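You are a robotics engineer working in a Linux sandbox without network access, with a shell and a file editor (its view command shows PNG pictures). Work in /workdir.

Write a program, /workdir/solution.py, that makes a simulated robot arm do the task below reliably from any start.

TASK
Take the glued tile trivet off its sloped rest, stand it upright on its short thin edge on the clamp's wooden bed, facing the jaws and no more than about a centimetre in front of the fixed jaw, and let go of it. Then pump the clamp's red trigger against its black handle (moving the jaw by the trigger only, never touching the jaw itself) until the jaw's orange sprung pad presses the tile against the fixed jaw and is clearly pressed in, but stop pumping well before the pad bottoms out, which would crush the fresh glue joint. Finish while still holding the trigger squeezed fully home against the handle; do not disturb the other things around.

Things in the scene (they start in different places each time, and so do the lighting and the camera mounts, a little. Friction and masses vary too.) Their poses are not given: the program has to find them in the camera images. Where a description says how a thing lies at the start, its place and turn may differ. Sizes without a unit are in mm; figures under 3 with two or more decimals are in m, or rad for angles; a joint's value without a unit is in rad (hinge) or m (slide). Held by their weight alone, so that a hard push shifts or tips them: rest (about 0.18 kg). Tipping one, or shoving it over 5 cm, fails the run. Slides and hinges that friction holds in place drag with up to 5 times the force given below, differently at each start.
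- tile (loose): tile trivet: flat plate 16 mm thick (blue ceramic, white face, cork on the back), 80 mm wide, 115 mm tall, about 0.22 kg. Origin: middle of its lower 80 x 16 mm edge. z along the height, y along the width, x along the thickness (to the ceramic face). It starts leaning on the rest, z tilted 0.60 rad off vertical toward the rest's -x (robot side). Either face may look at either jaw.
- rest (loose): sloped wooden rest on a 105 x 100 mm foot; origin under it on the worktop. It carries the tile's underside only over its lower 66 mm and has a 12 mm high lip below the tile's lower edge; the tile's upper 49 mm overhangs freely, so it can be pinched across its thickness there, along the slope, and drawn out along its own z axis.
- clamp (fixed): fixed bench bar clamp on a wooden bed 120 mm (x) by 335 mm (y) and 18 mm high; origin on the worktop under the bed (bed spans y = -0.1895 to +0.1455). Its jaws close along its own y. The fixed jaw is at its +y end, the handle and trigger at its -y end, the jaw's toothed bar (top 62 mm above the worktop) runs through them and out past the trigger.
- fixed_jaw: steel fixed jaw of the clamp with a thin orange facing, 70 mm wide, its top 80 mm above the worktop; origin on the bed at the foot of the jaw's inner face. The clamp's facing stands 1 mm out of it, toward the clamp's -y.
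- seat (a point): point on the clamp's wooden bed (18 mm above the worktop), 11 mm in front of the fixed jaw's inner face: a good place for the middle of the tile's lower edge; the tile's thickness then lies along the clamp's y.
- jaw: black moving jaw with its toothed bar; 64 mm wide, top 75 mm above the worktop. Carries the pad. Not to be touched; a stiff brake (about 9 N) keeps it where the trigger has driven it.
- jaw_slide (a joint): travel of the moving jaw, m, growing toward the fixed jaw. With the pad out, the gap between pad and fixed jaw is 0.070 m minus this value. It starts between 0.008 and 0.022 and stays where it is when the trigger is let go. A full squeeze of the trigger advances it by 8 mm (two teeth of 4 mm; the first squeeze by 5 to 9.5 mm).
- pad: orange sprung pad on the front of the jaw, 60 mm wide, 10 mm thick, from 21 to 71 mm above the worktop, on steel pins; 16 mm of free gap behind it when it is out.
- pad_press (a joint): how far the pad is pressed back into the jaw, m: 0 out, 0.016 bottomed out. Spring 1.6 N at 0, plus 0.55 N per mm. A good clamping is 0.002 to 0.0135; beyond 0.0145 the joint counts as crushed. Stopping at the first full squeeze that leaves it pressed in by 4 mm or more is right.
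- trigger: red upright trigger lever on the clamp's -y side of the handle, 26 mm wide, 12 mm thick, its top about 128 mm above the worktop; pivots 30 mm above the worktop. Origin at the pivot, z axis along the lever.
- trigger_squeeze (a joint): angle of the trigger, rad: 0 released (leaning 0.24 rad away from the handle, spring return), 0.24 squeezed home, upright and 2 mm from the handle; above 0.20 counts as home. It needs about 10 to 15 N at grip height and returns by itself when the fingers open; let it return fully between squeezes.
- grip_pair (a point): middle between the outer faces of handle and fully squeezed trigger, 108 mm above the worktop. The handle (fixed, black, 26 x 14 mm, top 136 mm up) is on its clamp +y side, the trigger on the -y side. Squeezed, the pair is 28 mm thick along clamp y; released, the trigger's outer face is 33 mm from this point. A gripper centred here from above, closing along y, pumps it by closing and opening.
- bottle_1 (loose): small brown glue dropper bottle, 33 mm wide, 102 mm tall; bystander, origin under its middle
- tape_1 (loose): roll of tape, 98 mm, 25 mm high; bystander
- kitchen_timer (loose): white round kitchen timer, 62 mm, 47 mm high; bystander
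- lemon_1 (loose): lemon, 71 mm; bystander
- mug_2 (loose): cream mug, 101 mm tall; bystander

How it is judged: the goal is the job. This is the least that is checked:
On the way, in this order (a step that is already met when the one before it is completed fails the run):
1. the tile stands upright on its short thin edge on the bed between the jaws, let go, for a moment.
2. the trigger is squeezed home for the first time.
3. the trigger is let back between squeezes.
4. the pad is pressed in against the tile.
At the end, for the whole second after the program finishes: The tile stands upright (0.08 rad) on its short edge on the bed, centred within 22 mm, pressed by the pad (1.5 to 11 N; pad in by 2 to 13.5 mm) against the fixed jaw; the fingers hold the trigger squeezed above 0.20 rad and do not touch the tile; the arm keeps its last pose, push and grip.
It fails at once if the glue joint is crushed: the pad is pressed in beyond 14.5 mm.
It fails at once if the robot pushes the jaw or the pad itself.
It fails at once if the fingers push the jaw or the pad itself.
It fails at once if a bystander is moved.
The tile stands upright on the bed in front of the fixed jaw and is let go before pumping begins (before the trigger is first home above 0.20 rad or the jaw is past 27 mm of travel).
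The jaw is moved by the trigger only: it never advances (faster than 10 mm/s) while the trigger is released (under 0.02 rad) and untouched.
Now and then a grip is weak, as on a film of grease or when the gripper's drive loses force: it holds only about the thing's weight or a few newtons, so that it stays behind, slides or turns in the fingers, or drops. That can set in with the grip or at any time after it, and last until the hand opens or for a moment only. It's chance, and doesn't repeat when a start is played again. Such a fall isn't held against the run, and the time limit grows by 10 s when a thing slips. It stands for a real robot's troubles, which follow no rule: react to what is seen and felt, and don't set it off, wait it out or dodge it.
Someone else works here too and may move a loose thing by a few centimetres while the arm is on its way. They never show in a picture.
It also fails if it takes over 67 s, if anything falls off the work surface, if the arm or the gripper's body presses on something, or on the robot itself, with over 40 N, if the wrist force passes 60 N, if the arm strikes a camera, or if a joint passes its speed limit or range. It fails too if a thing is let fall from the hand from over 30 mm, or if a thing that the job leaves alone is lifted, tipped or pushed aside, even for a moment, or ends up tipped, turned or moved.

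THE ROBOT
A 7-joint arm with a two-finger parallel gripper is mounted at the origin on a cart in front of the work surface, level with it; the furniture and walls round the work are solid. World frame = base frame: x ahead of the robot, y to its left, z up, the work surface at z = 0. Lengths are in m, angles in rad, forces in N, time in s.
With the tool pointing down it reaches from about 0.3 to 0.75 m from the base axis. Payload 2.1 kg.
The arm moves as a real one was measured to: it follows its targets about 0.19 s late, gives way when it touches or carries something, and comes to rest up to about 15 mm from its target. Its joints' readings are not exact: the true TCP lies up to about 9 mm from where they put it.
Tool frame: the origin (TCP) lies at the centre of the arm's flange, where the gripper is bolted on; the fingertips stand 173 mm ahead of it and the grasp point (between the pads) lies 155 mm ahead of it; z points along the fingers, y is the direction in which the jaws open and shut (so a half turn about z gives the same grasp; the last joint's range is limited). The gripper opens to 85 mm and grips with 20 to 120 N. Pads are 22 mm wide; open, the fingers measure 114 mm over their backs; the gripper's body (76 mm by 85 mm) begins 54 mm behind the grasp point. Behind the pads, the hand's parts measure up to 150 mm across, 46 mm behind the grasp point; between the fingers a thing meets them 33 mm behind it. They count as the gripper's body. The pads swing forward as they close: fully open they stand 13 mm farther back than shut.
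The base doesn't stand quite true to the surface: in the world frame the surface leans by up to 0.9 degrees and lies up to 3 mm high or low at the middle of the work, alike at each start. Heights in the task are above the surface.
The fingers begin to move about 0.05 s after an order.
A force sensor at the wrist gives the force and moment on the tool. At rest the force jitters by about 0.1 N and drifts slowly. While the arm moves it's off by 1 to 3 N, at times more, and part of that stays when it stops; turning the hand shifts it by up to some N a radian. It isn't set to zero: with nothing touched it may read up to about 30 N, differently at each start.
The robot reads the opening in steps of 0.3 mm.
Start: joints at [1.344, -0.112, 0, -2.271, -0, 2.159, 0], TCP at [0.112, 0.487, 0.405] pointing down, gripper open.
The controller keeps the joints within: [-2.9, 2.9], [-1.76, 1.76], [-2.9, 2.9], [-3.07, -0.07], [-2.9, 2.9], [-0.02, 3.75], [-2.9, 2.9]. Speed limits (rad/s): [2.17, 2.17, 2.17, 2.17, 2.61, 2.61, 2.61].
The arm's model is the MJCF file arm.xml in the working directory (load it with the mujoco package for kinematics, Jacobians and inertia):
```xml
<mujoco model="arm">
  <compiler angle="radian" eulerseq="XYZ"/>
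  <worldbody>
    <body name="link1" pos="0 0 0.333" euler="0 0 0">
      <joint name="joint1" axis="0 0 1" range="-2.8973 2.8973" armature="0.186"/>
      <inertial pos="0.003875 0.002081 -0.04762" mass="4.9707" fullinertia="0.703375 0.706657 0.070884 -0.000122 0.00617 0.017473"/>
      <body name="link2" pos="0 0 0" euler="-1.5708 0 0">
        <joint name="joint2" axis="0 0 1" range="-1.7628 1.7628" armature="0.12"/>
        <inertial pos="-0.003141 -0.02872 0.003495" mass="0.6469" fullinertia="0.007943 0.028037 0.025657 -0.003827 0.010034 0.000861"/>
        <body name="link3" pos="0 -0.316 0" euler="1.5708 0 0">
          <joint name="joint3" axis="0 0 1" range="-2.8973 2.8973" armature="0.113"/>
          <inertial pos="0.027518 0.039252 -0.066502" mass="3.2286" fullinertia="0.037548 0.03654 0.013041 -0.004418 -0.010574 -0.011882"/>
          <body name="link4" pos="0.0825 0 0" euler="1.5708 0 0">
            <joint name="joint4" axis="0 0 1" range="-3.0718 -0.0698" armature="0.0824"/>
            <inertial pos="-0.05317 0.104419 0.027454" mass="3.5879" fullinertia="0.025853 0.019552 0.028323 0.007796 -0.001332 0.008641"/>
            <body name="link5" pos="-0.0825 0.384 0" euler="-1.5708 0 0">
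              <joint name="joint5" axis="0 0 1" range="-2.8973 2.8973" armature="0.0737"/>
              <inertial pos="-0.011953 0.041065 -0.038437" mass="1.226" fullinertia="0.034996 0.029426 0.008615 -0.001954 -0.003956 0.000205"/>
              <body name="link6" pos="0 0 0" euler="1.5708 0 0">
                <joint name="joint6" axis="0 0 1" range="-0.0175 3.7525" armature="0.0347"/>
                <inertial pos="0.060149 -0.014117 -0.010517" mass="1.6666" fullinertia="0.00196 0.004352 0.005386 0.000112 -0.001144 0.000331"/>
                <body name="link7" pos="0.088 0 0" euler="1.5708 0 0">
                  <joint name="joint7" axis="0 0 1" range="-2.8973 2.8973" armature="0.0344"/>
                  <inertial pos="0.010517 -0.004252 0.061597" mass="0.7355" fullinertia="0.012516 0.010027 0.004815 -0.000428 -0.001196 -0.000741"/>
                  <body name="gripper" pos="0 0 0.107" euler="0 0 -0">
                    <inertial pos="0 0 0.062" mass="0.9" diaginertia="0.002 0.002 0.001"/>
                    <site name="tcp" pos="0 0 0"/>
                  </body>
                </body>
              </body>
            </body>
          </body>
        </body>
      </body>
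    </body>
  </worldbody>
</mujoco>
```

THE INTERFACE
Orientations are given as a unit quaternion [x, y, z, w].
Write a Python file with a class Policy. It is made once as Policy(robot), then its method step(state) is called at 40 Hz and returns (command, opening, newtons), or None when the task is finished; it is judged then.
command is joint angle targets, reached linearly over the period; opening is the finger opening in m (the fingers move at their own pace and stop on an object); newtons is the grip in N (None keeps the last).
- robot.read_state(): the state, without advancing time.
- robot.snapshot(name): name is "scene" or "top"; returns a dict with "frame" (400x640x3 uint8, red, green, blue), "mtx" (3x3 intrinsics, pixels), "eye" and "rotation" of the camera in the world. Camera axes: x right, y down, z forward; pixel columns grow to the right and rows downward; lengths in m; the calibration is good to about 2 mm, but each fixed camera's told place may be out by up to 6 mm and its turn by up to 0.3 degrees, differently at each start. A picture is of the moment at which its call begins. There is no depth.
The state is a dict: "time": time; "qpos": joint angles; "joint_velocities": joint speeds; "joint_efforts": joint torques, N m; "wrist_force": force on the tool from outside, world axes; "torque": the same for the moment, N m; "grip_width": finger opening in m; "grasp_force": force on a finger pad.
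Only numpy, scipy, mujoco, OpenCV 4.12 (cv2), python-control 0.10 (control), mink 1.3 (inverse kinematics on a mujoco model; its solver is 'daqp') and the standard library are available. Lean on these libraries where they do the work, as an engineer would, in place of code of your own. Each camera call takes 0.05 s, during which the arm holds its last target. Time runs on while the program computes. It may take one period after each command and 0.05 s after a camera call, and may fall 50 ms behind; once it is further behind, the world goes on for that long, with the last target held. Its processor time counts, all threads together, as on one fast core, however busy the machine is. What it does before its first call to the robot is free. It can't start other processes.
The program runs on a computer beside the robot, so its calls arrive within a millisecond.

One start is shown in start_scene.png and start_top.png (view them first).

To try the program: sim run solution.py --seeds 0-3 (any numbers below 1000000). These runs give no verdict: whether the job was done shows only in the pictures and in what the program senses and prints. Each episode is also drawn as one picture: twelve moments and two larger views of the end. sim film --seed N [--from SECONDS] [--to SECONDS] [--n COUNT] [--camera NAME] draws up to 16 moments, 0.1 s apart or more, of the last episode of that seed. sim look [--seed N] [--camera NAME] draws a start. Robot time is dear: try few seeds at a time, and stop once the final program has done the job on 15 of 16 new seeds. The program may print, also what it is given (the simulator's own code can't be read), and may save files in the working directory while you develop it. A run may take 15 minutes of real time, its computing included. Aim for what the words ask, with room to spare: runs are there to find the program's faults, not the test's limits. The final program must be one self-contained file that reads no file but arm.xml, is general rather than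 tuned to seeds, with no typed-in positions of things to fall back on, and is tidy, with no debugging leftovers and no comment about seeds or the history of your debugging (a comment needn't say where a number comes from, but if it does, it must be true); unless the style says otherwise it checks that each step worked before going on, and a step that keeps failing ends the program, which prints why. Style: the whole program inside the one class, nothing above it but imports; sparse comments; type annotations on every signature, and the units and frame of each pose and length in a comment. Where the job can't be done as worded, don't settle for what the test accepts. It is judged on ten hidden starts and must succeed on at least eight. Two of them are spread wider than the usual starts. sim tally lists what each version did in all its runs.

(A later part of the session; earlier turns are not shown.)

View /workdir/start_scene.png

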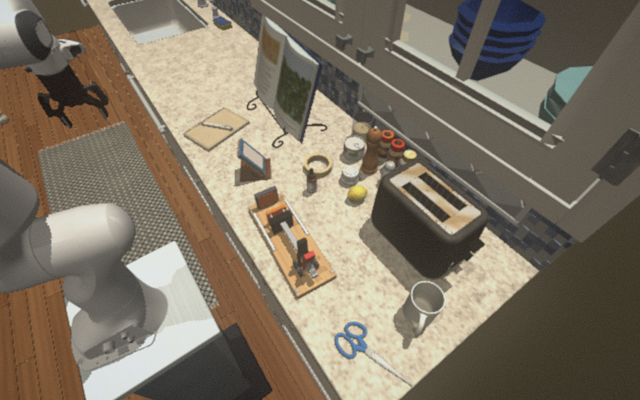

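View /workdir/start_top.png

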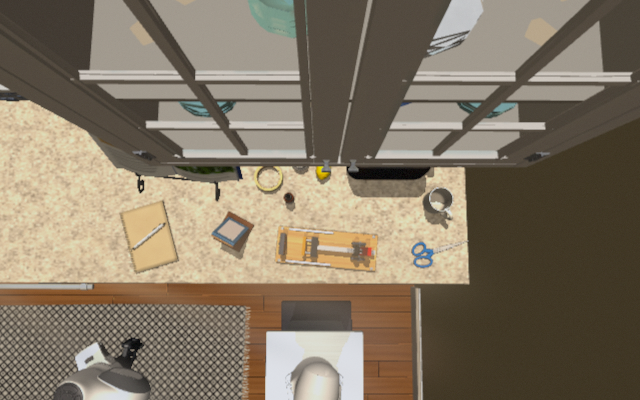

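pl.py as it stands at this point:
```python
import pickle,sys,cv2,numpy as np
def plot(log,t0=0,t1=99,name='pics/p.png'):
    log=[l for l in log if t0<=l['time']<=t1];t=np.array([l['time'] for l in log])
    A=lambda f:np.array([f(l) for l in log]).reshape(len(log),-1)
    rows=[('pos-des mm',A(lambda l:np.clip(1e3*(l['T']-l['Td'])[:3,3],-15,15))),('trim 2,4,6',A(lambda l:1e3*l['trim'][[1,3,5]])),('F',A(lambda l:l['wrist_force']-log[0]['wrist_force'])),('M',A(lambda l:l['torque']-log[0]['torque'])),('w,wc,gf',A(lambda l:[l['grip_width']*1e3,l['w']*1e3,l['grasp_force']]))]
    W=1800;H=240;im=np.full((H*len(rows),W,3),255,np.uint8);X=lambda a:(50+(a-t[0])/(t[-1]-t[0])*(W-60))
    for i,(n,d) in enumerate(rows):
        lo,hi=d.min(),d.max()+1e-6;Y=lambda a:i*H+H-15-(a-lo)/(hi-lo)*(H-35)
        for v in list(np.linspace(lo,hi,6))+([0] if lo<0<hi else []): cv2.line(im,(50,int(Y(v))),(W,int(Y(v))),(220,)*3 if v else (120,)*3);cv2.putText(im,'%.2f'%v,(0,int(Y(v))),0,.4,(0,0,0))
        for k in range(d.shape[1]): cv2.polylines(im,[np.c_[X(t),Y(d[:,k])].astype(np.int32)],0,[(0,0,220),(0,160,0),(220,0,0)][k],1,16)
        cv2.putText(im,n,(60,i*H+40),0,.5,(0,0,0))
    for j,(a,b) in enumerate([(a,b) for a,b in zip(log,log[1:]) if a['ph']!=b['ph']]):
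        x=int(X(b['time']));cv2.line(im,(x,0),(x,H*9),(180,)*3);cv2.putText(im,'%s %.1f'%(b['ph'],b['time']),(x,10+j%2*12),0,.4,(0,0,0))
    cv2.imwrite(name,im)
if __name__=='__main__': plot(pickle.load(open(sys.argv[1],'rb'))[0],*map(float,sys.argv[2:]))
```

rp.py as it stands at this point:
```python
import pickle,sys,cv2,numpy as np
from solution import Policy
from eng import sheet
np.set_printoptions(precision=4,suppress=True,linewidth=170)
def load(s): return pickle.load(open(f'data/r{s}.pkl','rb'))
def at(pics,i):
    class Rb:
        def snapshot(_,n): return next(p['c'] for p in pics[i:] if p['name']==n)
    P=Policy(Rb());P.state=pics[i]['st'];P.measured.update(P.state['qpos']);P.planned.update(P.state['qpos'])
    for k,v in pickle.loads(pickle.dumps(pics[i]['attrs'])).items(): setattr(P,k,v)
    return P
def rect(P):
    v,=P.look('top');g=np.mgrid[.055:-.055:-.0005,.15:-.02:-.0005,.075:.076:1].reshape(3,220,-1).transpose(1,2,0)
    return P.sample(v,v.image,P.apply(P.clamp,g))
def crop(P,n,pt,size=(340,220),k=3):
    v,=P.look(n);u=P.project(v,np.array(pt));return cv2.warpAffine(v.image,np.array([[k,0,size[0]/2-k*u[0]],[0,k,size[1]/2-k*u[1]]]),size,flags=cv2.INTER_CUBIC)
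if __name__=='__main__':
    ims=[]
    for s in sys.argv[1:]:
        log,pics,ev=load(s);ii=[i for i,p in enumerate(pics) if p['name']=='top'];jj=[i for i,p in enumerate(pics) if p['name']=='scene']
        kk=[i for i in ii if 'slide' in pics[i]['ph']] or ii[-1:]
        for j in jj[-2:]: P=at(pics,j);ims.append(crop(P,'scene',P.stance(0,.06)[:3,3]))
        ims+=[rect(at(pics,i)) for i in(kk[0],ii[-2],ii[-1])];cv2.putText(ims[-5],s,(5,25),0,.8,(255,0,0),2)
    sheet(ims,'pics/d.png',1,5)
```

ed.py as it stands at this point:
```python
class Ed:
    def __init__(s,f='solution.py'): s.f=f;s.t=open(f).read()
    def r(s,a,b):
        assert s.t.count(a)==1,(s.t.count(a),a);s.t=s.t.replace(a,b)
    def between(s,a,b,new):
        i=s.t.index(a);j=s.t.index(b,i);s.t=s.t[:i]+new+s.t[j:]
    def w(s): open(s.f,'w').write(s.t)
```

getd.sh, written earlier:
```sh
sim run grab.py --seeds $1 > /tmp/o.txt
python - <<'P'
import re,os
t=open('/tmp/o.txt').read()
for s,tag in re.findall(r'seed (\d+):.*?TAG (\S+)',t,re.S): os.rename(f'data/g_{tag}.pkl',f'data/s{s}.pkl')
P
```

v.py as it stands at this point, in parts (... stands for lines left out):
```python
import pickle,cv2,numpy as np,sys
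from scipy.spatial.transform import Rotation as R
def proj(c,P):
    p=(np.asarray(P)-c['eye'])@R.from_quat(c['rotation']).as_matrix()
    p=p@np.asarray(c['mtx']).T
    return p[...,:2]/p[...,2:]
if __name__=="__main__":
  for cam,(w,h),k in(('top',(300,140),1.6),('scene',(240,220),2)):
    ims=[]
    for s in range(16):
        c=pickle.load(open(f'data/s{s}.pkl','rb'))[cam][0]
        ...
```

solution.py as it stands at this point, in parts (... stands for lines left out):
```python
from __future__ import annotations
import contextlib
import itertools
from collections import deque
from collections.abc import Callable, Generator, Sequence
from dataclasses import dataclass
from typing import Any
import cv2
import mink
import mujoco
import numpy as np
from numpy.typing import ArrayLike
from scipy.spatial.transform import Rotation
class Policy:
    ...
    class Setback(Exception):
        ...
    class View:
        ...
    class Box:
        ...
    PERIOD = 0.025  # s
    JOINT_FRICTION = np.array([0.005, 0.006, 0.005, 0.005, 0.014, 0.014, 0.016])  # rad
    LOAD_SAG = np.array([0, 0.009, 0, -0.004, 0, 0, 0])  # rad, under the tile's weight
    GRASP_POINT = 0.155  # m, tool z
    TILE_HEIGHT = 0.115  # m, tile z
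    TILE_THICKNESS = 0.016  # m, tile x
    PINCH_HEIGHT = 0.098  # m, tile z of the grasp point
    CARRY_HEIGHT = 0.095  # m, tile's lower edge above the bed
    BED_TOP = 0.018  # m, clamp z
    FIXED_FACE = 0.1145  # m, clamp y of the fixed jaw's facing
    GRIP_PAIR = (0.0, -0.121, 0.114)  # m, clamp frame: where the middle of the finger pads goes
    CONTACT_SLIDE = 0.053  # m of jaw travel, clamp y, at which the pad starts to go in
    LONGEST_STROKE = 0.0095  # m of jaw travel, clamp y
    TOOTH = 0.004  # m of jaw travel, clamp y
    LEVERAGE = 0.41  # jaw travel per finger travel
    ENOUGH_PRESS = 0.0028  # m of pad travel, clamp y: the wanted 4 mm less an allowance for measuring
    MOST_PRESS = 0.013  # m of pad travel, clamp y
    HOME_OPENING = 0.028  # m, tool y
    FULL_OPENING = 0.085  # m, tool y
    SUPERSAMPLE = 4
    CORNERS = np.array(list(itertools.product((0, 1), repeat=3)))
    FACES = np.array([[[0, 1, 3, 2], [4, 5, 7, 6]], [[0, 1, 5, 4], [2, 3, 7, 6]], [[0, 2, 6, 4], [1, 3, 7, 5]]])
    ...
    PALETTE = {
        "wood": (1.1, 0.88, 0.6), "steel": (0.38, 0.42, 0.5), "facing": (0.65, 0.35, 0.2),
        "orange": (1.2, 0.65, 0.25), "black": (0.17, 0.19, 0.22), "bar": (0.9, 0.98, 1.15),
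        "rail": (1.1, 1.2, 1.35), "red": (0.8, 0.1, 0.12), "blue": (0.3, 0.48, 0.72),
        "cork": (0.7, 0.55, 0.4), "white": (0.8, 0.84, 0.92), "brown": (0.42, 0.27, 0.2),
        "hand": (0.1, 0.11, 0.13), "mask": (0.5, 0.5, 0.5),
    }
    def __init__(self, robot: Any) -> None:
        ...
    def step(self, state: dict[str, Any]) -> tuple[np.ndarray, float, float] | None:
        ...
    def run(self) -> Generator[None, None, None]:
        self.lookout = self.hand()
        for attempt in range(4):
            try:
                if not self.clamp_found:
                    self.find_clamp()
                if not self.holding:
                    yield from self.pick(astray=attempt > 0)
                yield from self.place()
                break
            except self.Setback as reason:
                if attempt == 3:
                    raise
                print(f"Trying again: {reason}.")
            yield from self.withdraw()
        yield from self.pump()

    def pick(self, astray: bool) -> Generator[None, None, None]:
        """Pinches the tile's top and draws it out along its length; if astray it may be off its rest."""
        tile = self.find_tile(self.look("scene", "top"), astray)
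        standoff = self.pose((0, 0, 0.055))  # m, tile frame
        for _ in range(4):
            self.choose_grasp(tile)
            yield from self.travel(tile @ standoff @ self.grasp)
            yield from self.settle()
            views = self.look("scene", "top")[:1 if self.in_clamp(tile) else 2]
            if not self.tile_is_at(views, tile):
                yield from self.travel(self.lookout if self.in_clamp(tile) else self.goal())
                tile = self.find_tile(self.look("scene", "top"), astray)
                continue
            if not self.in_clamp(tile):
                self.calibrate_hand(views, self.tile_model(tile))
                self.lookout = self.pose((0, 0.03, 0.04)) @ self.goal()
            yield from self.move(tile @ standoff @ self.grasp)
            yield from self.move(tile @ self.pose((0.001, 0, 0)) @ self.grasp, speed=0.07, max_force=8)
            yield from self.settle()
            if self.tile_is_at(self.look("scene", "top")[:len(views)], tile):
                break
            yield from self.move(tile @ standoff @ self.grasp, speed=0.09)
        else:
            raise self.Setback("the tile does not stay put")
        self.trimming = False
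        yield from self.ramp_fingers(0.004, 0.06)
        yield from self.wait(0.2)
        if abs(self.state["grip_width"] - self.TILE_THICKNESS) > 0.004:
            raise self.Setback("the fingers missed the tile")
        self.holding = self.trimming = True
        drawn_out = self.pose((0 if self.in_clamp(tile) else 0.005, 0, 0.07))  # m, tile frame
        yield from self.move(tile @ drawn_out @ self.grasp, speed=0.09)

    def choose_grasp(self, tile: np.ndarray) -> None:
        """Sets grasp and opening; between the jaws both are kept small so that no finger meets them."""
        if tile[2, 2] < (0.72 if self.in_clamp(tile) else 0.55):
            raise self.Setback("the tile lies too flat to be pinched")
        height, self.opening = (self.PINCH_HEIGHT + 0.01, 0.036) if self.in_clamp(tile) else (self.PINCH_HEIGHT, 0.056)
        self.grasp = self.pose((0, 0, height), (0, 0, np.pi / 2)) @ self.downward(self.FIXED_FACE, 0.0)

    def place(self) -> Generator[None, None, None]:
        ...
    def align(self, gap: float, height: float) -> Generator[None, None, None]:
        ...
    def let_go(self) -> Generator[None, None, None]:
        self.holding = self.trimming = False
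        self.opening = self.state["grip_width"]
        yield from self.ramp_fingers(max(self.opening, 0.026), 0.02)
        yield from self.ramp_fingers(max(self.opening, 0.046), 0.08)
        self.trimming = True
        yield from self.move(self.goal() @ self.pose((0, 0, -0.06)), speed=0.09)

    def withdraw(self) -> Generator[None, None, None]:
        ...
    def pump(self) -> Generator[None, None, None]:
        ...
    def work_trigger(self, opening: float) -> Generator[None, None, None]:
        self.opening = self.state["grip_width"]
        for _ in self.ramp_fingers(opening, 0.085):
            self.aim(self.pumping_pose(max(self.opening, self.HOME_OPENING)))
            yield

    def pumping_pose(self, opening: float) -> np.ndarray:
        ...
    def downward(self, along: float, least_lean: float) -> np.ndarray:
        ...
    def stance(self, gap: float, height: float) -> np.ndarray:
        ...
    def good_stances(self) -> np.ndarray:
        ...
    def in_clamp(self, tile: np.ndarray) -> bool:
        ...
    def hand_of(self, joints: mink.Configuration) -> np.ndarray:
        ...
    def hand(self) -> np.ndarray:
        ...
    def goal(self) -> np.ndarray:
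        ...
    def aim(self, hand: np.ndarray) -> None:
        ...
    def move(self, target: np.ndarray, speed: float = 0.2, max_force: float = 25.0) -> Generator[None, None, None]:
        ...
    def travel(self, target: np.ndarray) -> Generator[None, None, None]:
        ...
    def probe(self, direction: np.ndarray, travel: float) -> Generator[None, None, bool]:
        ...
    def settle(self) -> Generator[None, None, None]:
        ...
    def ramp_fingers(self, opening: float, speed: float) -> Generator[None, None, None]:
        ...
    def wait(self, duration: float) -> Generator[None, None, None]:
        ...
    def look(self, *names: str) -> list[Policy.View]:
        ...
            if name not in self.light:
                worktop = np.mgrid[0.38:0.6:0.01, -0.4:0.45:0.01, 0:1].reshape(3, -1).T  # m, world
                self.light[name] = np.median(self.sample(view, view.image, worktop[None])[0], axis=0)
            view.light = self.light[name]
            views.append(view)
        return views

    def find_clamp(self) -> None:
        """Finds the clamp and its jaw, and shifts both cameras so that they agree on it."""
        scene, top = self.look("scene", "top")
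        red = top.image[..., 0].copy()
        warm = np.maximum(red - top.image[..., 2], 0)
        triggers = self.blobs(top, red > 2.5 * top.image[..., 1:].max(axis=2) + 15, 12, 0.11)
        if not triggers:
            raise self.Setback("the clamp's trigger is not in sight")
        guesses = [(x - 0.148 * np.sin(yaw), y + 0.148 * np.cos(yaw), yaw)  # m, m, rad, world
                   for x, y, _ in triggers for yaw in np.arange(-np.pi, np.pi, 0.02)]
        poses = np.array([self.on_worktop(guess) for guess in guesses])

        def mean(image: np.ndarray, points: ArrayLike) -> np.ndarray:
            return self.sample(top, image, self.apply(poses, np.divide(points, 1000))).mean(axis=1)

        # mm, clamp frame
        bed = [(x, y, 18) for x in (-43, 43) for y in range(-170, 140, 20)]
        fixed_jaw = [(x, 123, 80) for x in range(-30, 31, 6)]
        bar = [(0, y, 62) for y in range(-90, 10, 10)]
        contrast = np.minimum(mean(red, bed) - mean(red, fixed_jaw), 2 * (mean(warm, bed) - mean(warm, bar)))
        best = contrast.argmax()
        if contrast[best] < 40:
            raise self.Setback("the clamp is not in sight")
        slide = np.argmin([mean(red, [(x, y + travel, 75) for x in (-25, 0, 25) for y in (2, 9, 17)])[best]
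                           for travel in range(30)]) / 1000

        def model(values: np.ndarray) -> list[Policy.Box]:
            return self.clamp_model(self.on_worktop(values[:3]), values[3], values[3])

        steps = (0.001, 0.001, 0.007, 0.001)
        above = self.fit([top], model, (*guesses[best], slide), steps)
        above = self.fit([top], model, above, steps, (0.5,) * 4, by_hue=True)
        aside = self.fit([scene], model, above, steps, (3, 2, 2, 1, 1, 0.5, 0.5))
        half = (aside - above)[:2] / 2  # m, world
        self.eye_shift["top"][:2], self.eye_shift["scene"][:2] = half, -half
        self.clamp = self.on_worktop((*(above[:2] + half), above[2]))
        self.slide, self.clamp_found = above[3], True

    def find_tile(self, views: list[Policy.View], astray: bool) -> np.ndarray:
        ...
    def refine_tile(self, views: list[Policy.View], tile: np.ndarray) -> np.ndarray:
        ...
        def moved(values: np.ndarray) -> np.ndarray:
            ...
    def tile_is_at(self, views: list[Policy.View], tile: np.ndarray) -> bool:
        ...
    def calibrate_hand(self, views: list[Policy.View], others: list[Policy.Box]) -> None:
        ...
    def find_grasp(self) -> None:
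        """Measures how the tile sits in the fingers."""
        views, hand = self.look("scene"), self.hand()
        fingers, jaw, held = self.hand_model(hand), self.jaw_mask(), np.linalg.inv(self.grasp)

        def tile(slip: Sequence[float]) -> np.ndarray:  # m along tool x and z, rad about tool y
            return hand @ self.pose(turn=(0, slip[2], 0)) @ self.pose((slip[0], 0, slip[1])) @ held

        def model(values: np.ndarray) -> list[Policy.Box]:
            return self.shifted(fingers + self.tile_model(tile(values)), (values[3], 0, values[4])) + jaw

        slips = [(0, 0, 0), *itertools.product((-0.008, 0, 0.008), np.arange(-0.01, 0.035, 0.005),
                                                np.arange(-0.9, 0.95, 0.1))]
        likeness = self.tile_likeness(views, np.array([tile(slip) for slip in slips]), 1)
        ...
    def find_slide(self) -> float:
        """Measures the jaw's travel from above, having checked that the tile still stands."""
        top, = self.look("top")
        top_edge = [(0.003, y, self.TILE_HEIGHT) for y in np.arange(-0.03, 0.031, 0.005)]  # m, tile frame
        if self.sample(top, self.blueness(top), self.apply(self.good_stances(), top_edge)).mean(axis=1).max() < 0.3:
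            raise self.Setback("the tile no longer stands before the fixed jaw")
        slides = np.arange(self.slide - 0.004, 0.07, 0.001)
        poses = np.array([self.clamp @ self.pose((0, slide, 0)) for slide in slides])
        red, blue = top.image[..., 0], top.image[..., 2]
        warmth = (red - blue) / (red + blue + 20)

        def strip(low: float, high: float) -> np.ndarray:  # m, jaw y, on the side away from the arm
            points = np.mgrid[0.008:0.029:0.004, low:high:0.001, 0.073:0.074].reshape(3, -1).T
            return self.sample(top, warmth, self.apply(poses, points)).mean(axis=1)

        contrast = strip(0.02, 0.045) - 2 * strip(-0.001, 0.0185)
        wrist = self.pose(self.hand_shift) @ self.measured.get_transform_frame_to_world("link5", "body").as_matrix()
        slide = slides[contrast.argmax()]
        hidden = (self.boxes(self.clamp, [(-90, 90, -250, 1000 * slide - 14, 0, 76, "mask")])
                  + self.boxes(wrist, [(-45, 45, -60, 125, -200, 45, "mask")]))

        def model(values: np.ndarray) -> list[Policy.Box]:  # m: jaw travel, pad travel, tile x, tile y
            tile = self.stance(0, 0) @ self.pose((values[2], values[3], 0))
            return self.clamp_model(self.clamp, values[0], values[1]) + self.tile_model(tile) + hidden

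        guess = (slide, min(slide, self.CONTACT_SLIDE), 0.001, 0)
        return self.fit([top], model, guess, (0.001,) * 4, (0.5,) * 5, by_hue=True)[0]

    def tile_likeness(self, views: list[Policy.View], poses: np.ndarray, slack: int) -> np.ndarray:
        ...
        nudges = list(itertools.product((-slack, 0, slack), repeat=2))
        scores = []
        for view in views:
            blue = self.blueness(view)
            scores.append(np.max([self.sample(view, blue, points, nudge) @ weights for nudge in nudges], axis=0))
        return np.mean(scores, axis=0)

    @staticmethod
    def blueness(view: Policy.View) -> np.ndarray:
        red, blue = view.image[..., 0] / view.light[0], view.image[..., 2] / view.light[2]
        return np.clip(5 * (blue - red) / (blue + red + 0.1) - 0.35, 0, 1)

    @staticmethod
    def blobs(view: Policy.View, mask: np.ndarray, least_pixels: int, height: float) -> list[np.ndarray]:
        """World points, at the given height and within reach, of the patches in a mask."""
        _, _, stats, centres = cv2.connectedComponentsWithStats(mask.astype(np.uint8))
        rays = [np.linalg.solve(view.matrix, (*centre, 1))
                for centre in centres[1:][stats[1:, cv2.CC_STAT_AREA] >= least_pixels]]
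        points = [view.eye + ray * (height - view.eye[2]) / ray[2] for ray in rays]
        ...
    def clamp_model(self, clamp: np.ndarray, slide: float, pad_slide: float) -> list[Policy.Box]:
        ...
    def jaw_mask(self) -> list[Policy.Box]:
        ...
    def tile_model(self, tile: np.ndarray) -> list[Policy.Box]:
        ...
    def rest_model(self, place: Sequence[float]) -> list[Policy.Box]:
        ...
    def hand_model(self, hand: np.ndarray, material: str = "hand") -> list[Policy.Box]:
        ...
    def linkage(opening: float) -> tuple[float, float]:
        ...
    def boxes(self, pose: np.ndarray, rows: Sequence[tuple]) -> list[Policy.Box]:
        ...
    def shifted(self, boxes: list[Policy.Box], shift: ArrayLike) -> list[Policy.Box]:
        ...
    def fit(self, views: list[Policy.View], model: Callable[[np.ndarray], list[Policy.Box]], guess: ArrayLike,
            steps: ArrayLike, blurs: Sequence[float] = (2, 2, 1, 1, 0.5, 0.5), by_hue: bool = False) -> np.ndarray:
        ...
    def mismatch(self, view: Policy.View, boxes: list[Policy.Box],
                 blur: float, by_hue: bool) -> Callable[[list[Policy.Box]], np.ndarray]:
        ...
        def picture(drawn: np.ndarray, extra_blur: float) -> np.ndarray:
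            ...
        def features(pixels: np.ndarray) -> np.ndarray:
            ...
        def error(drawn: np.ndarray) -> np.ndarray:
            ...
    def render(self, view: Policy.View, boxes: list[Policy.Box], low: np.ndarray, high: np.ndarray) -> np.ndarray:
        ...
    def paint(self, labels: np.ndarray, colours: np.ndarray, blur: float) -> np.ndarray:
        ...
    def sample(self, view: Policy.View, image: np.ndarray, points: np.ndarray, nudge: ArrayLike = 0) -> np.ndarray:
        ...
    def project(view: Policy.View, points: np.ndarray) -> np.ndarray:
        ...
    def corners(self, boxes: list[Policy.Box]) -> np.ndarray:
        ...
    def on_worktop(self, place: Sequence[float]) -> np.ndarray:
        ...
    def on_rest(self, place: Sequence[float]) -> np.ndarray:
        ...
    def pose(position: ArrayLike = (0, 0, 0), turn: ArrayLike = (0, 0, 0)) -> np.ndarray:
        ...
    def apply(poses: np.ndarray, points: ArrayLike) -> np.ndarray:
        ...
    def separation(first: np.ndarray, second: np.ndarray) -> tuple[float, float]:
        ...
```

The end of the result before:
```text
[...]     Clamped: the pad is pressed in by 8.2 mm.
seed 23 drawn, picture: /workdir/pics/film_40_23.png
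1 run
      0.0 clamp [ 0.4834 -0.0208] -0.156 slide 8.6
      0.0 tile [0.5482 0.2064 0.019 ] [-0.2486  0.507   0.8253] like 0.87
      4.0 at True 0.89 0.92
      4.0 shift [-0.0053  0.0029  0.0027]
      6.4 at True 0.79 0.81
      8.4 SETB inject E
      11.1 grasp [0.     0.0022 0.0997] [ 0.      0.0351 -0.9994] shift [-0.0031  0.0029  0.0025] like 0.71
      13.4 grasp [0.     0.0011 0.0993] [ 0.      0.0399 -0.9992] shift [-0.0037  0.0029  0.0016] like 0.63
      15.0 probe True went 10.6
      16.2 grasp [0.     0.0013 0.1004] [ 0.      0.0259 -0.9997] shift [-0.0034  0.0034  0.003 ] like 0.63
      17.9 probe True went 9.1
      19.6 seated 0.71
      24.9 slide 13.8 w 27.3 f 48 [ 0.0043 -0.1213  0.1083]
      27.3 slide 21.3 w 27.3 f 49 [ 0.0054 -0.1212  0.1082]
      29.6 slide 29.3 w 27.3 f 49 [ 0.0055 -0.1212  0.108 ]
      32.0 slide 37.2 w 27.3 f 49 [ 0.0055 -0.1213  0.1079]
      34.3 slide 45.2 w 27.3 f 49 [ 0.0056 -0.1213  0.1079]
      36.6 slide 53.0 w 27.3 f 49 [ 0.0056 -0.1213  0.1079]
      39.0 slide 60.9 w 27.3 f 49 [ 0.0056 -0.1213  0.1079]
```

```bash
cd /workdir; python pl.py data/r21.pkl 17 42; python - <<'E'
from rp import *
log,p,ev=load(20);ims=[p[0]['c']['frame'][80:380,150:550],p[1]['c']['frame'][80:380,150:550]]
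log,p,ev=load(21)
for i,x in enumerate(p):
    if x['name']=='scene' and (17<x['st']['time']<20 or 38<x['st']['time']<43): P=at(p,i);ims.append(crop(P,'scene',P.stance(0,.13)[:3,3],(400,300)))
sheet(ims,'pics/d.png',1.6,3)
E
```

View /workdir/pics/d.png

View /workdir/pics/p.png

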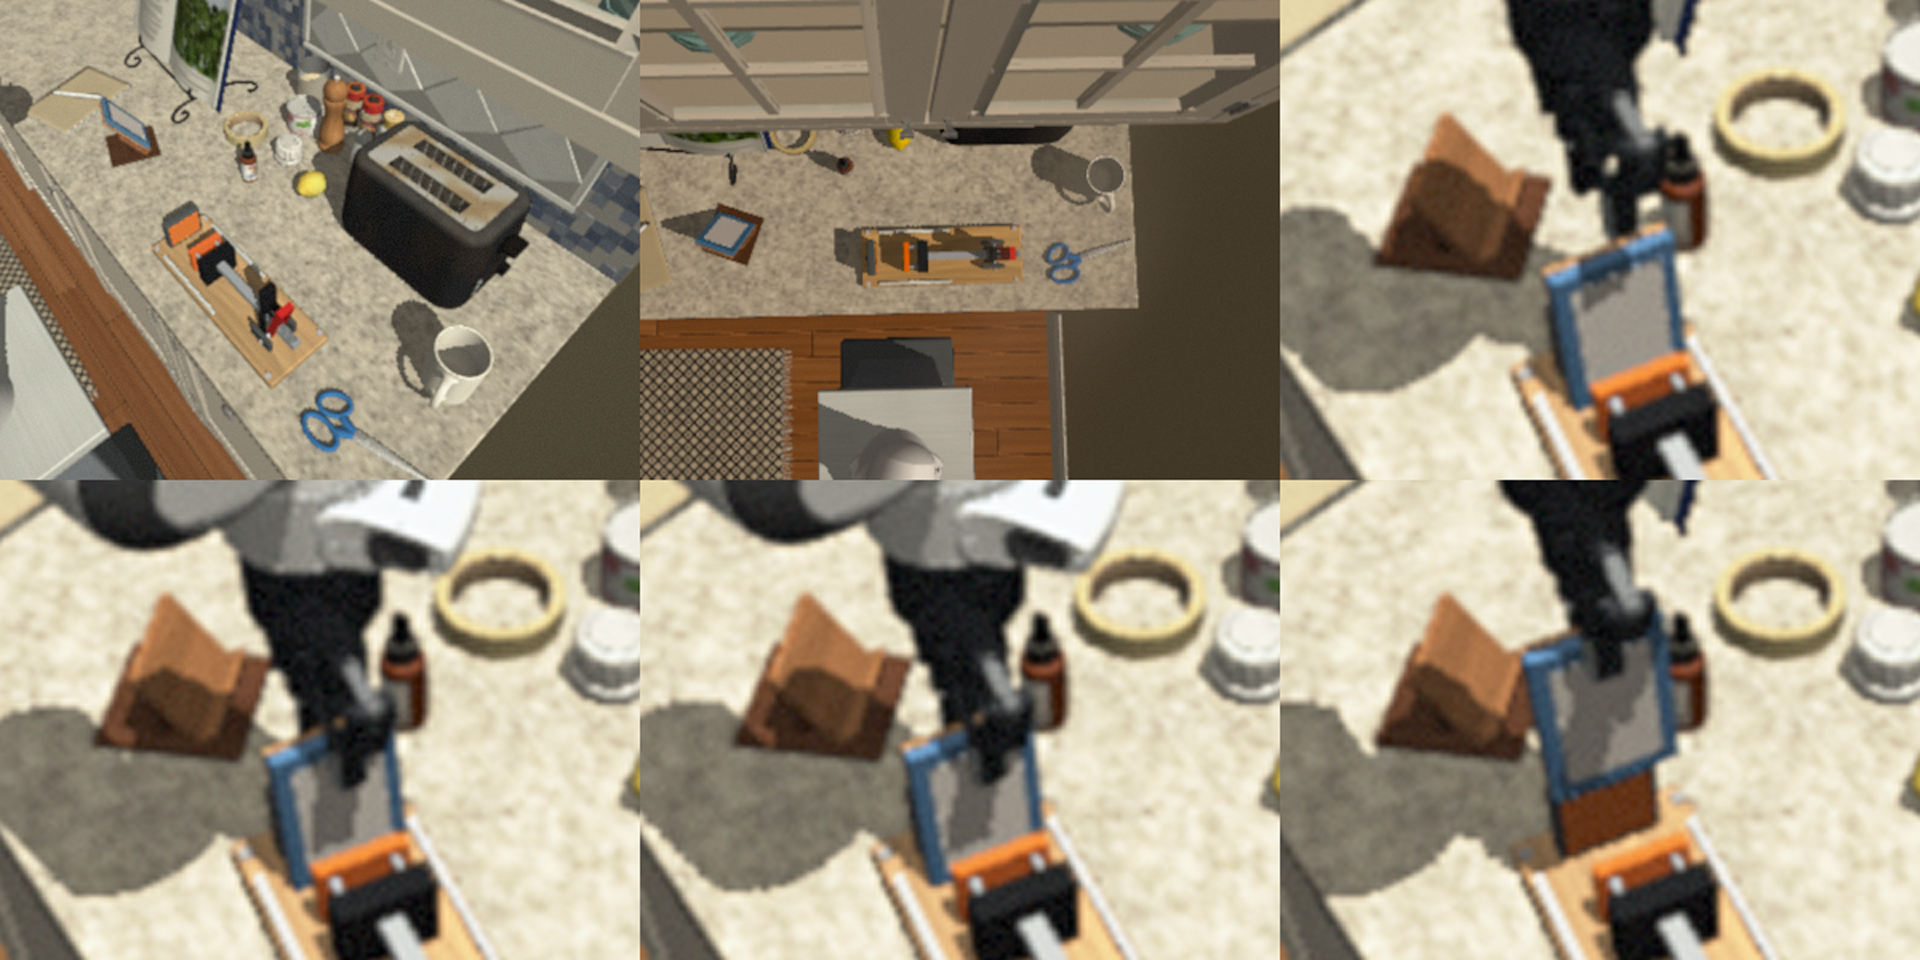

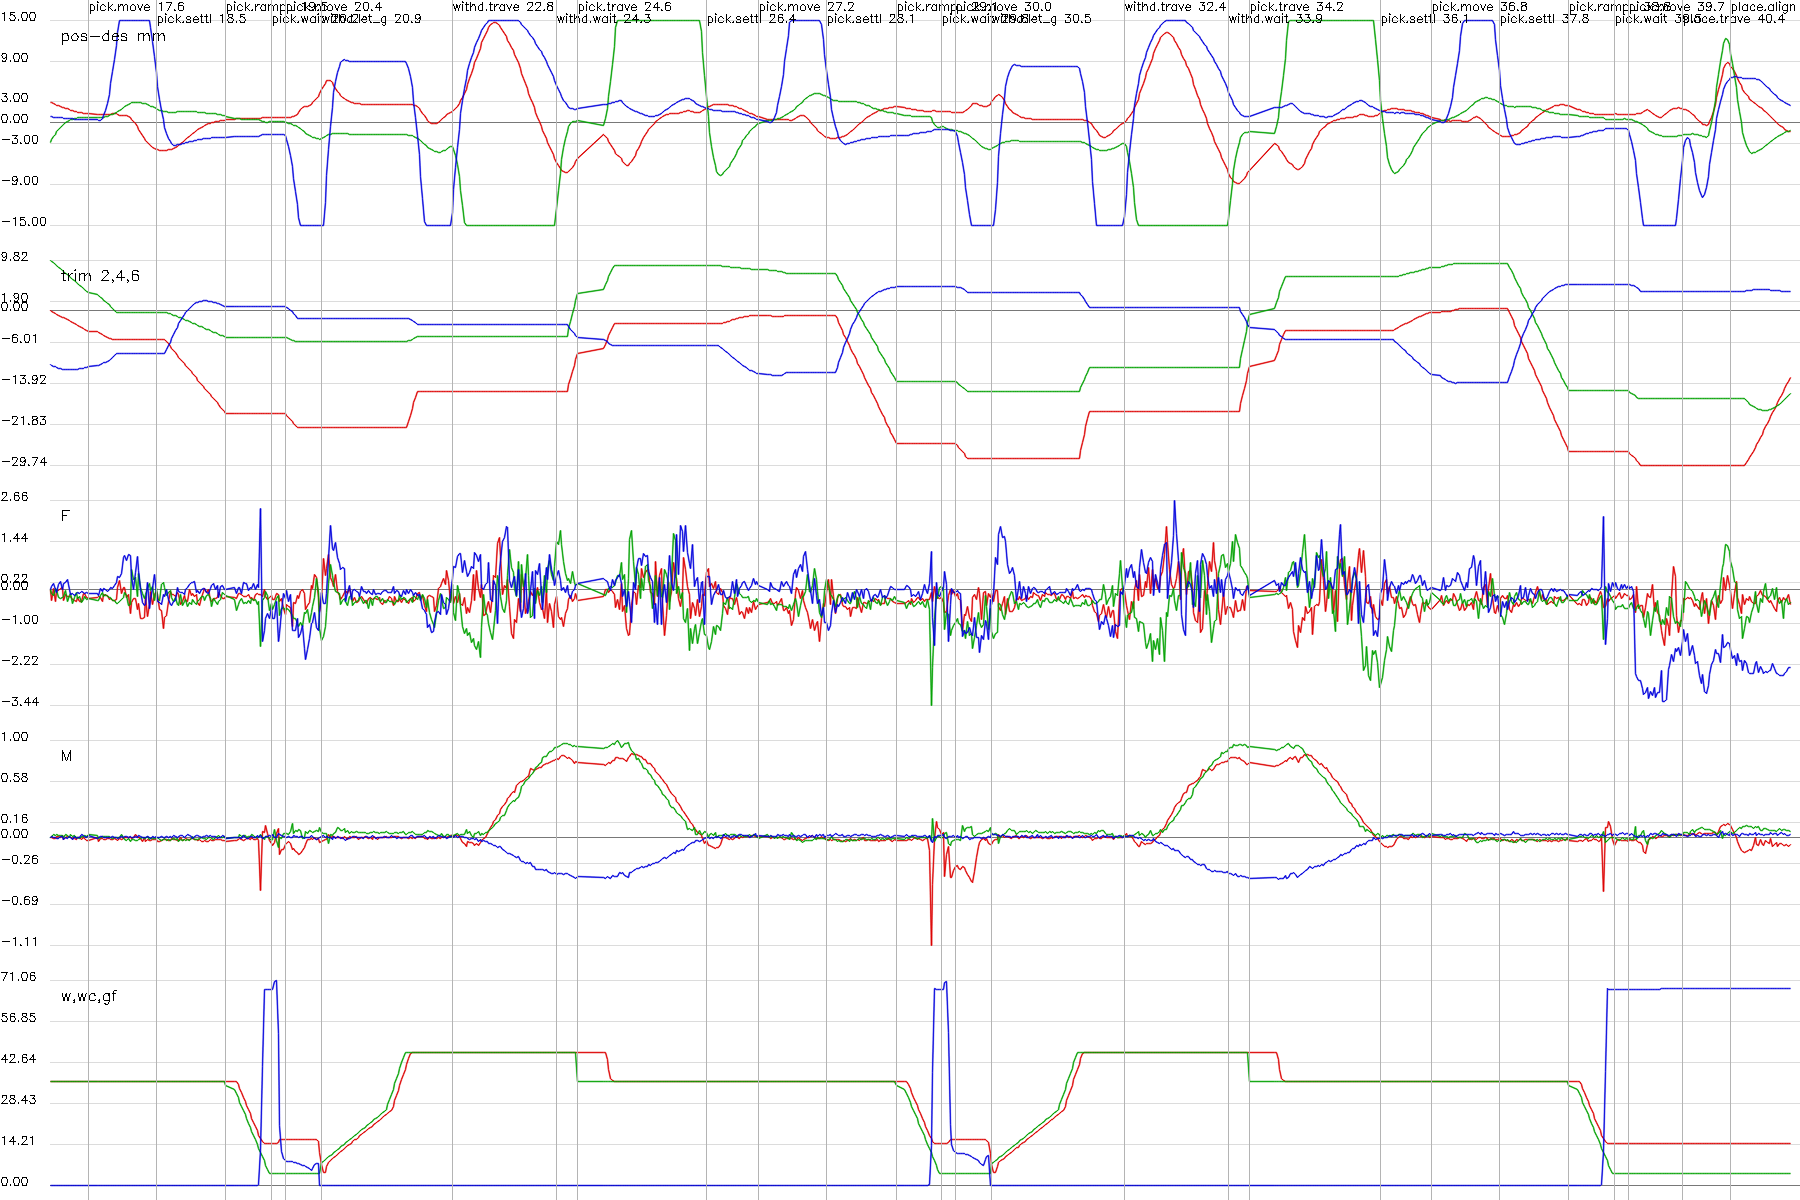

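```bash
cd /workdir; python - <<'E'
from ed import Ed
e=Ed()
e.between("        red = top.image[..., 0].copy()","        if not triggers",'''        triggers = self.blobs(top, top.image[..., 0] > 2.2 * top.image[..., 1:].max(axis=2) + 10, 8, 0.11)
''')
e.between("        def mean(image","        def model(values",'''        warmth = np.clip(self.warmth(top), 0, 0.3)

        def mean(points: ArrayLike) -> np.ndarray:  # mm, clamp frame
            return self.sample(top, warmth, self.apply(poses, np.divide(points, 1000))).mean(axis=1)

        bed_sides = [mean([(x, y, 18) for y in range(-170, 140, 20)]) for x in (-42, 42)]
        steel = mean([(x, 123, 80) for x in range(-30, 31, 6)] + [(0, y, 62) for y in range(-90, 10, 5)])
        contrast = np.min(bed_sides, axis=0) - steel
        best = contrast.argmax()
        if contrast[best] < 0.05:
            raise self.Setback("the clamp is not in sight")
        slide = np.argmin([mean([(x, y + travel, 75) for x in (-27, -12, 12, 27) for y in (0, 6, 12, 17)])[best]
                           for travel in range(30)]) / 1000

''')
e.r("for guess in guesses])\n\n        warmth","for guess in guesses])\n        warmth")
e.r("        half = (aside - above)[:2] / 2  # m, world\n",'''        if np.any(np.abs(aside - above) > (0.03, 0.03, 0.05, 0.008)):
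            raise self.Setback("the cameras disagree about the clamp")
        half = (aside - above)[:2] / 2  # m, world
''')
e.r('''        red, blue = top.image[..., 0], top.image[..., 2]
        warmth = (red - blue) / (red + blue + 20)
''',"        warmth = self.warmth(top)\n")
e.between("    def blueness(","    @staticmethod\n    def blobs",'''    def warmth(view: Policy.View) -> np.ndarray:
        """Red against blue, zero on the worktop and about the same in shadow."""
        red, blue = view.image[..., 0] / view.light[0], view.image[..., 2] / view.light[2]
        return (red - blue) / (red + blue + 0.1)

    def blueness(self, view: Policy.View) -> np.ndarray:
        return np.clip(-5 * self.warmth(view) - 0.35, 0, 1)

''')
e.between('''        self.trimming = False
        yield from self.ramp_fingers(0.004''',"    def choose_grasp",'''        yield from self.draw_out(tile)

    def draw_out(self, tile: np.ndarray) -> Generator[None, None, None]:
        """Grips and lifts; a grip felt to fade while the tile is still supported is taken again."""
        pinch = self.goal()
        drawn_out = self.pose((0 if self.in_clamp(tile) else 0.005, 0, 0.07))  # m, tile frame
        for _ in range(4):
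            self.trimming = False
            yield from self.ramp_fingers(0.004, 0.06)
            yield from self.wait(0.2)
            if abs(self.state["grip_width"] - self.TILE_THICKNESS) > 0.004:
                raise self.Setback("the fingers missed the tile")
            self.holding = self.trimming = True
            for _ in self.move(tile @ drawn_out @ self.grasp, speed=0.07):
                yield
                if self.state["grasp_force"] < self.newtons / 2 and self.separation(self.goal(), pinch)[0] < 0.02:
                    break
            else:
                return
            print("Gripping again: the grip is weak.")
            yield from self.move(pinch)
            self.holding = self.trimming = False
            yield from self.wait(0.3)
            yield from self.ramp_fingers(0.036, 0.08)
            yield from self.wait(0.2)
        raise self.Setback("the grip stays weak")

''')
e.r("self.opening = self.state[\"grip_width\"]\n        yield from self.ramp_fingers(max(self.opening, 0.026)","self.opening = max(self.state[\"grip_width\"], self.TILE_THICKNESS - 0.002)\n        yield from self.ramp_fingers(max(self.opening, 0.026)")
e.w()
E
sed -i 's/range(3)/range(1)/' grab.py; bash getd.sh 100-129
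cat > t11.py <<'E'
from rp import *
from multiprocessing import Pool
def one(s):
    if s<100: p=load(s)[1];d=dict(scene=p[0]['c'],top=p[1]['c']);st=p[0]['st']
    else: x=pickle.load(open(f'data/s{s}.pkl','rb'));d={n:x[n][0] for n in('scene','top')};st=x['st']
    class Rb: snapshot=lambda _,n:d[n]
    P=Policy(Rb());P.state=st;P.measured.update(st['qpos']);L={}
    def tr(f,e,a):
        if e=='return' and f.f_code.co_name=='find_clamp': L.update(f.f_locals)
    sys.setprofile(tr)
    try: P.find_clamp();sys.setprofile(None);v=P.look('scene','top');T=P.find_tile(v,False)
    except P.Setback as e: return f'{s} FAIL {e}',d['top']['frame'][150:300,170:470]
    im=d['top']['frame'].copy()
    for c in P.project(v[1],P.corners(P.clamp_model(P.clamp,P.slide,P.slide)[6:7]+P.tile_model(T)[:1])).reshape(-1,2): cv2.circle(im,tuple(np.rint(c).astype(int).tolist()),1,(0,255,0),-1)
    return f"{s} n{len(L['triggers'])} c{L['contrast'].max():.2f} {L['above']} {L['aside']-L['above']} {T[:2,3]} {[round(float(P.tile_likeness([w],T[None],1)[0]),2) for w in v]}",im[150:300,170:470]
r=Pool(4).map(one,[0,1,2]+list(range(4,24))+list(range(100,130)))
for a,b in r: print(a)
sheet([b for a,b in r[-36:]],'pics/d.png',1,6)
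E
OMP_NUM_THREADS=1 python t11.py
```

View /workdir/pics/d.png

```text
0 n1 c0.23 [ 0.4825 -0.1437 -0.0904  0.0096] [-0.0053 -0.002  -0.0064 -0.0001] [0.5495 0.1696] [0.65, 0.96]
1 n1 c0.25 [ 0.4587 -0.06    0.1799  0.0121] [ 0.0058 -0.0089 -0.0069 -0.001 ] [0.5006 0.3029] [0.93, 0.97]
2 n1 c0.23 [ 0.4665 -0.0308 -0.1631  0.0137] [-0.009  -0.0015 -0.0041  0.0014] [0.5496 0.2006] [0.76, 0.98]
4 n1 c0.17 [ 0.4197 -0.0937 -0.0026  0.0199] [ 0.0014 -0.0029  0.0008  0.0001] [0.5223 0.2073] [0.69, 0.96]
5 n1 c0.15 [ 0.4927 -0.1423  0.1754  0.0101] [ 0.0029 -0.0023  0.0027 -0.0003] [0.5554 0.1389] [0.64, 0.91]
6 n1 c0.14 [ 0.4187 -0.0498 -0.1541  0.0153] [ 0.0011  0.0056 -0.0041 -0.0005] [0.4989 0.2388] [0.55, 0.85]
7 n1 c0.20 [ 0.4699 -0.0107 -0.1072  0.0109] [-0.0057 -0.0001 -0.0079 -0.0005] [0.5281 0.2906] [0.74, 0.97]
8 n1 c0.13 [ 0.4447 -0.0236  0.1152  0.0101] [ 0.0058  0.0004 -0.0059 -0.001 ] [0.5116 0.2066] [0.67, 0.98]
9 n1 c0.18 [0.446  0.0071 0.0447 0.0166] [-0.011   0.0018 -0.0041 -0.0003] [0.5177 0.3432] [0.72, 0.98]
10 n1 c0.21 [ 0.4696 -0.0945 -0.14    0.0158] [ 0.0022  0.0008 -0.0077 -0.0002] [0.5102 0.2572] [0.49, 0.87]
11 n1 c0.24 [ 0.4327 -0.0698 -0.1854  0.0164] [-0.0001 -0.0049 -0.0094  0.0022] [0.5398 0.1954] [0.93, 0.98]
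12 n1 c0.22 [ 0.4108 -0.0994 -0.1314  0.0093] [-0.0001 -0.0066 -0.0006 -0.0022] [0.4686 0.131 ] [0.5, 0.97]
13 n1 c0.24 [ 0.5104 -0.0364 -0.0968  0.0089] [-0.0065 -0.0015 -0.0065 -0.0007] [0.4591 0.3052] [0.91, 0.99]
14 n1 c0.23 [ 0.4528 -0.0468  0.1489  0.0168] [ 0.0008 -0.0016 -0.0075 -0.0004] [0.564  0.2708] [0.48, 0.98]
15 n1 c0.17 [ 0.4228 -0.0854 -0.1791  0.0157] [ 0.0003 -0.0055 -0.0095 -0.0016] [0.4939 0.2515] [0.9, 0.81]
16 n1 c0.21 [ 0.4245 -0.0142 -0.0597  0.01  ] [ 0.0051  0.008  -0.0077 -0.002 ] [0.4736 0.2163] [0.85, 0.98]
17 n1 c0.20 [ 0.4316  0.0436 -0.0399  0.017 ] [ 0.0057  0.0003 -0.0028 -0.0005] [0.4811 0.3059] [0.85, 0.97]
18 n1 c0.23 [ 0.4518 -0.1017 -0.0487  0.0156] [-0.0001 -0.0089 -0.0084 -0.0012] [0.54  0.266] [0.85, 0.98]
19 n1 c0.23 [ 0.5097 -0.0228 -0.1723  0.0136] [-0.0107 -0.0075 -0.0034 -0.0012] [0.5417 0.2797] [0.78, 0.93]
20 n2 c0.21 [ 0.422  -0.1861 -3.1484  0.0155] [ 0.0015  0.0012  0.0117 -0.0058] [0.5047 0.3181] [0.73, 0.96]
21 n1 c0.19 [ 0.4575 -0.0528 -0.1648  0.0219] [-0.0035 -0.0026 -0.0026  0.    ] [0.4869 0.2199] [0.9, 0.95]
22 n1 c0.13 [ 0.4672 -0.1367  0.0608  0.0143] [-0.0053 -0.0006 -0.0053 -0.0004] [0.5544 0.311 ] [0.48, 0.95]
23 n2 c0.25 [ 0.4855 -0.0217 -0.1571  0.0086] [-0.0043  0.0017 -0.0013  0.0003] [0.5481 0.2063] [0.77, 0.97]
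100 n1 c0.16 [ 0.4669 -0.1476 -0.1196  0.0146] [ 0.0053  0.0073 -0.0125 -0.0003] [0.5487 0.1811] [0.81, 0.75]
101 n1 c0.18 [ 0.5027 -0.0184  0.0375  0.0144] [-0.0018  0.0036 -0.0022 -0.0011] [0.4831 0.3193] [0.66, 0.95]
102 n1 c0.20 [ 0.4748 -0.0523 -0.0795  0.0185] [-0.0103 -0.0059 -0.0076  0.0004] [0.5405 0.2593] [0.88, 0.96]
103 n1 c0.13 [ 0.463  -0.1015  0.1447  0.0133] [-0.0046 -0.0195 -0.0036 -0.0002] [0.5397 0.18  ] [0.6, 0.94]
104 n1 c0.23 [ 0.4362 -0.0226 -0.1465  0.0178] [ 0.0053 -0.0026 -0.0082 -0.0012] [0.5355 0.3355] [0.58, 0.9]
105 n1 c0.14 [ 0.4891  0.011  -0.001   0.0105] [-0.0068 -0.0094  0.0009  0.0002] [0.5172 0.2776] [0.55, 0.99]
106 n2 c0.23 [ 0.4963 -0.1585 -0.0148  0.021 ] [0.0041 0.0015 0.0004 0.0014] [0.5414 0.2351] [0.88, 0.93]
107 n1 c0.15 [ 0.4664 -0.0444  0.0946  0.0076] [-0.0002 -0.001  -0.0039  0.0005] [0.4981 0.2453] [0.64, 0.95]
108 n1 c0.25 [ 0.4589  0.0198 -0.0585  0.0128] [-0.005   0.0016 -0.0088  0.0005] [0.4942 0.2964] [0.62, 0.95]
109 n1 c0.18 [ 0.4744 -0.0854 -0.0635  0.0164] [ 0.003   0.0118 -0.0112  0.0002] [0.5095 0.3242] [0.63, 0.95]
110 n2 c0.23 [ 0.487  -0.0841  0.0051  0.0083] [ 0.0077 -0.005  -0.0119  0.0014] [0.453 0.342] [0.48, 0.88]
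111 n2 c0.23 [ 0.4574 -0.1438  0.0589  0.0086] [-0.0011  0.0028  0.0022  0.0006] [0.5365 0.1959] [0.72, 0.96]
112 n1 c0.26 [ 0.4656 -0.1109 -0.0052  0.0116] [ 0.0001 -0.0108 -0.0038  0.0004] [0.5476 0.1692] [0.65, 0.97]
113 n1 c0.14 [0.4699 0.0137 0.0876 0.0123] [-0.0109 -0.0004 -0.0016 -0.0005] [0.5058 0.3587] [0.76, 0.94]
114 n1 c0.15 [ 0.474  -0.0684  0.082   0.0152] [ 0.0074  0.0131 -0.0058 -0.0001] [0.5552 0.2681] [0.74, 0.93]
115 n1 c0.15 [ 0.4577 -0.0397  0.1248  0.0139] [ 0.0038 -0.0041 -0.0001 -0.0008] [0.4408 0.2554] [0.74, 0.77]
116 n1 c0.17 [0.4408 0.0077 0.1788 0.0212] [-0.001  -0.0046 -0.0017 -0.0014] [0.5506 0.232 ] [0.65, 0.89]
117 n1 c0.24 [ 0.4305 -0.0856 -0.0958  0.01  ] [-0.0033 -0.0081  0.001  -0.0007] [0.4912 0.1828] [0.96, 0.98]
118 n1 c0.25 [ 0.42   -0.0878 -0.1137  0.0168] [-0.0072 -0.0055 -0.0002 -0.0022] [0.4538 0.3222] [0.29, 0.92]
119 n1 c0.19 [ 0.435  -0.0412 -0.1432  0.01  ] [-0.0062 -0.0087 -0.0035 -0.0001] [0.5568 0.1955] [0.77, 0.96]
120 n1 c0.18 [ 0.4572 -0.0455  0.0632  0.0124] [ 0.0014  0.0038 -0.0065 -0.0008] [0.5493 0.2014] [0.86, 0.94]
121 n1 c0.19 [ 0.4313 -0.1072  0.0328  0.0209] [ 0.0024  0.0062 -0.007  -0.0004] [0.5081 0.2547] [0.75, 0.88]
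122 n1 c0.18 [ 0.4082 -0.1181 -0.1167  0.0165] [ 0.0051  0.0018 -0.006  -0.0014] [0.5048 0.3165] [0.91, 0.95]
123 n2 c0.24 [ 0.4885 -0.1476 -0.1208  0.0188] [-0.0076 -0.0092 -0.0101  0.0012] [0.5345 0.1612] [0.89, 0.98]
124 n1 c0.20 [ 0.4804 -0.0402 -0.0492  0.0101] [-0.0068  0.0091 -0.0025  0.0006] [0.5218 0.3589] [0.43, 0.89]
125 n1 c0.15 [ 0.5215 -0.0268 -0.1249  0.0111] [ 0.0018 -0.0014 -0.0072 -0.0017] [0.5248 0.3816] [0.32, 0.85]
126 n1 c0.23 [ 0.5107 -0.1469  0.1941  0.009 ] [ 0.0018  0.0065 -0.0109  0.0007] [0.5741 0.1713] [0.48, 0.92]
127 n1 c0.23 [ 0.4555 -0.1301  0.1625  0.021 ] [-0.0073 -0.0072 -0.0049 -0.0006] [0.5535 0.2085] [0.81, 0.94]
128 n1 c0.25 [ 0.4465 -0.068  -0.0324  0.0193] [-0.001   0.0007 -0.0119 -0.0015] [0.5393 0.1774] [0.57, 0.97]
129 n1 c0.22 [0.4285 0.007  0.202  0.0163] [-0.0005 -0.0028 -0.0081 -0.0009] [0.5123 0.3061] [0.86, 0.96]
```

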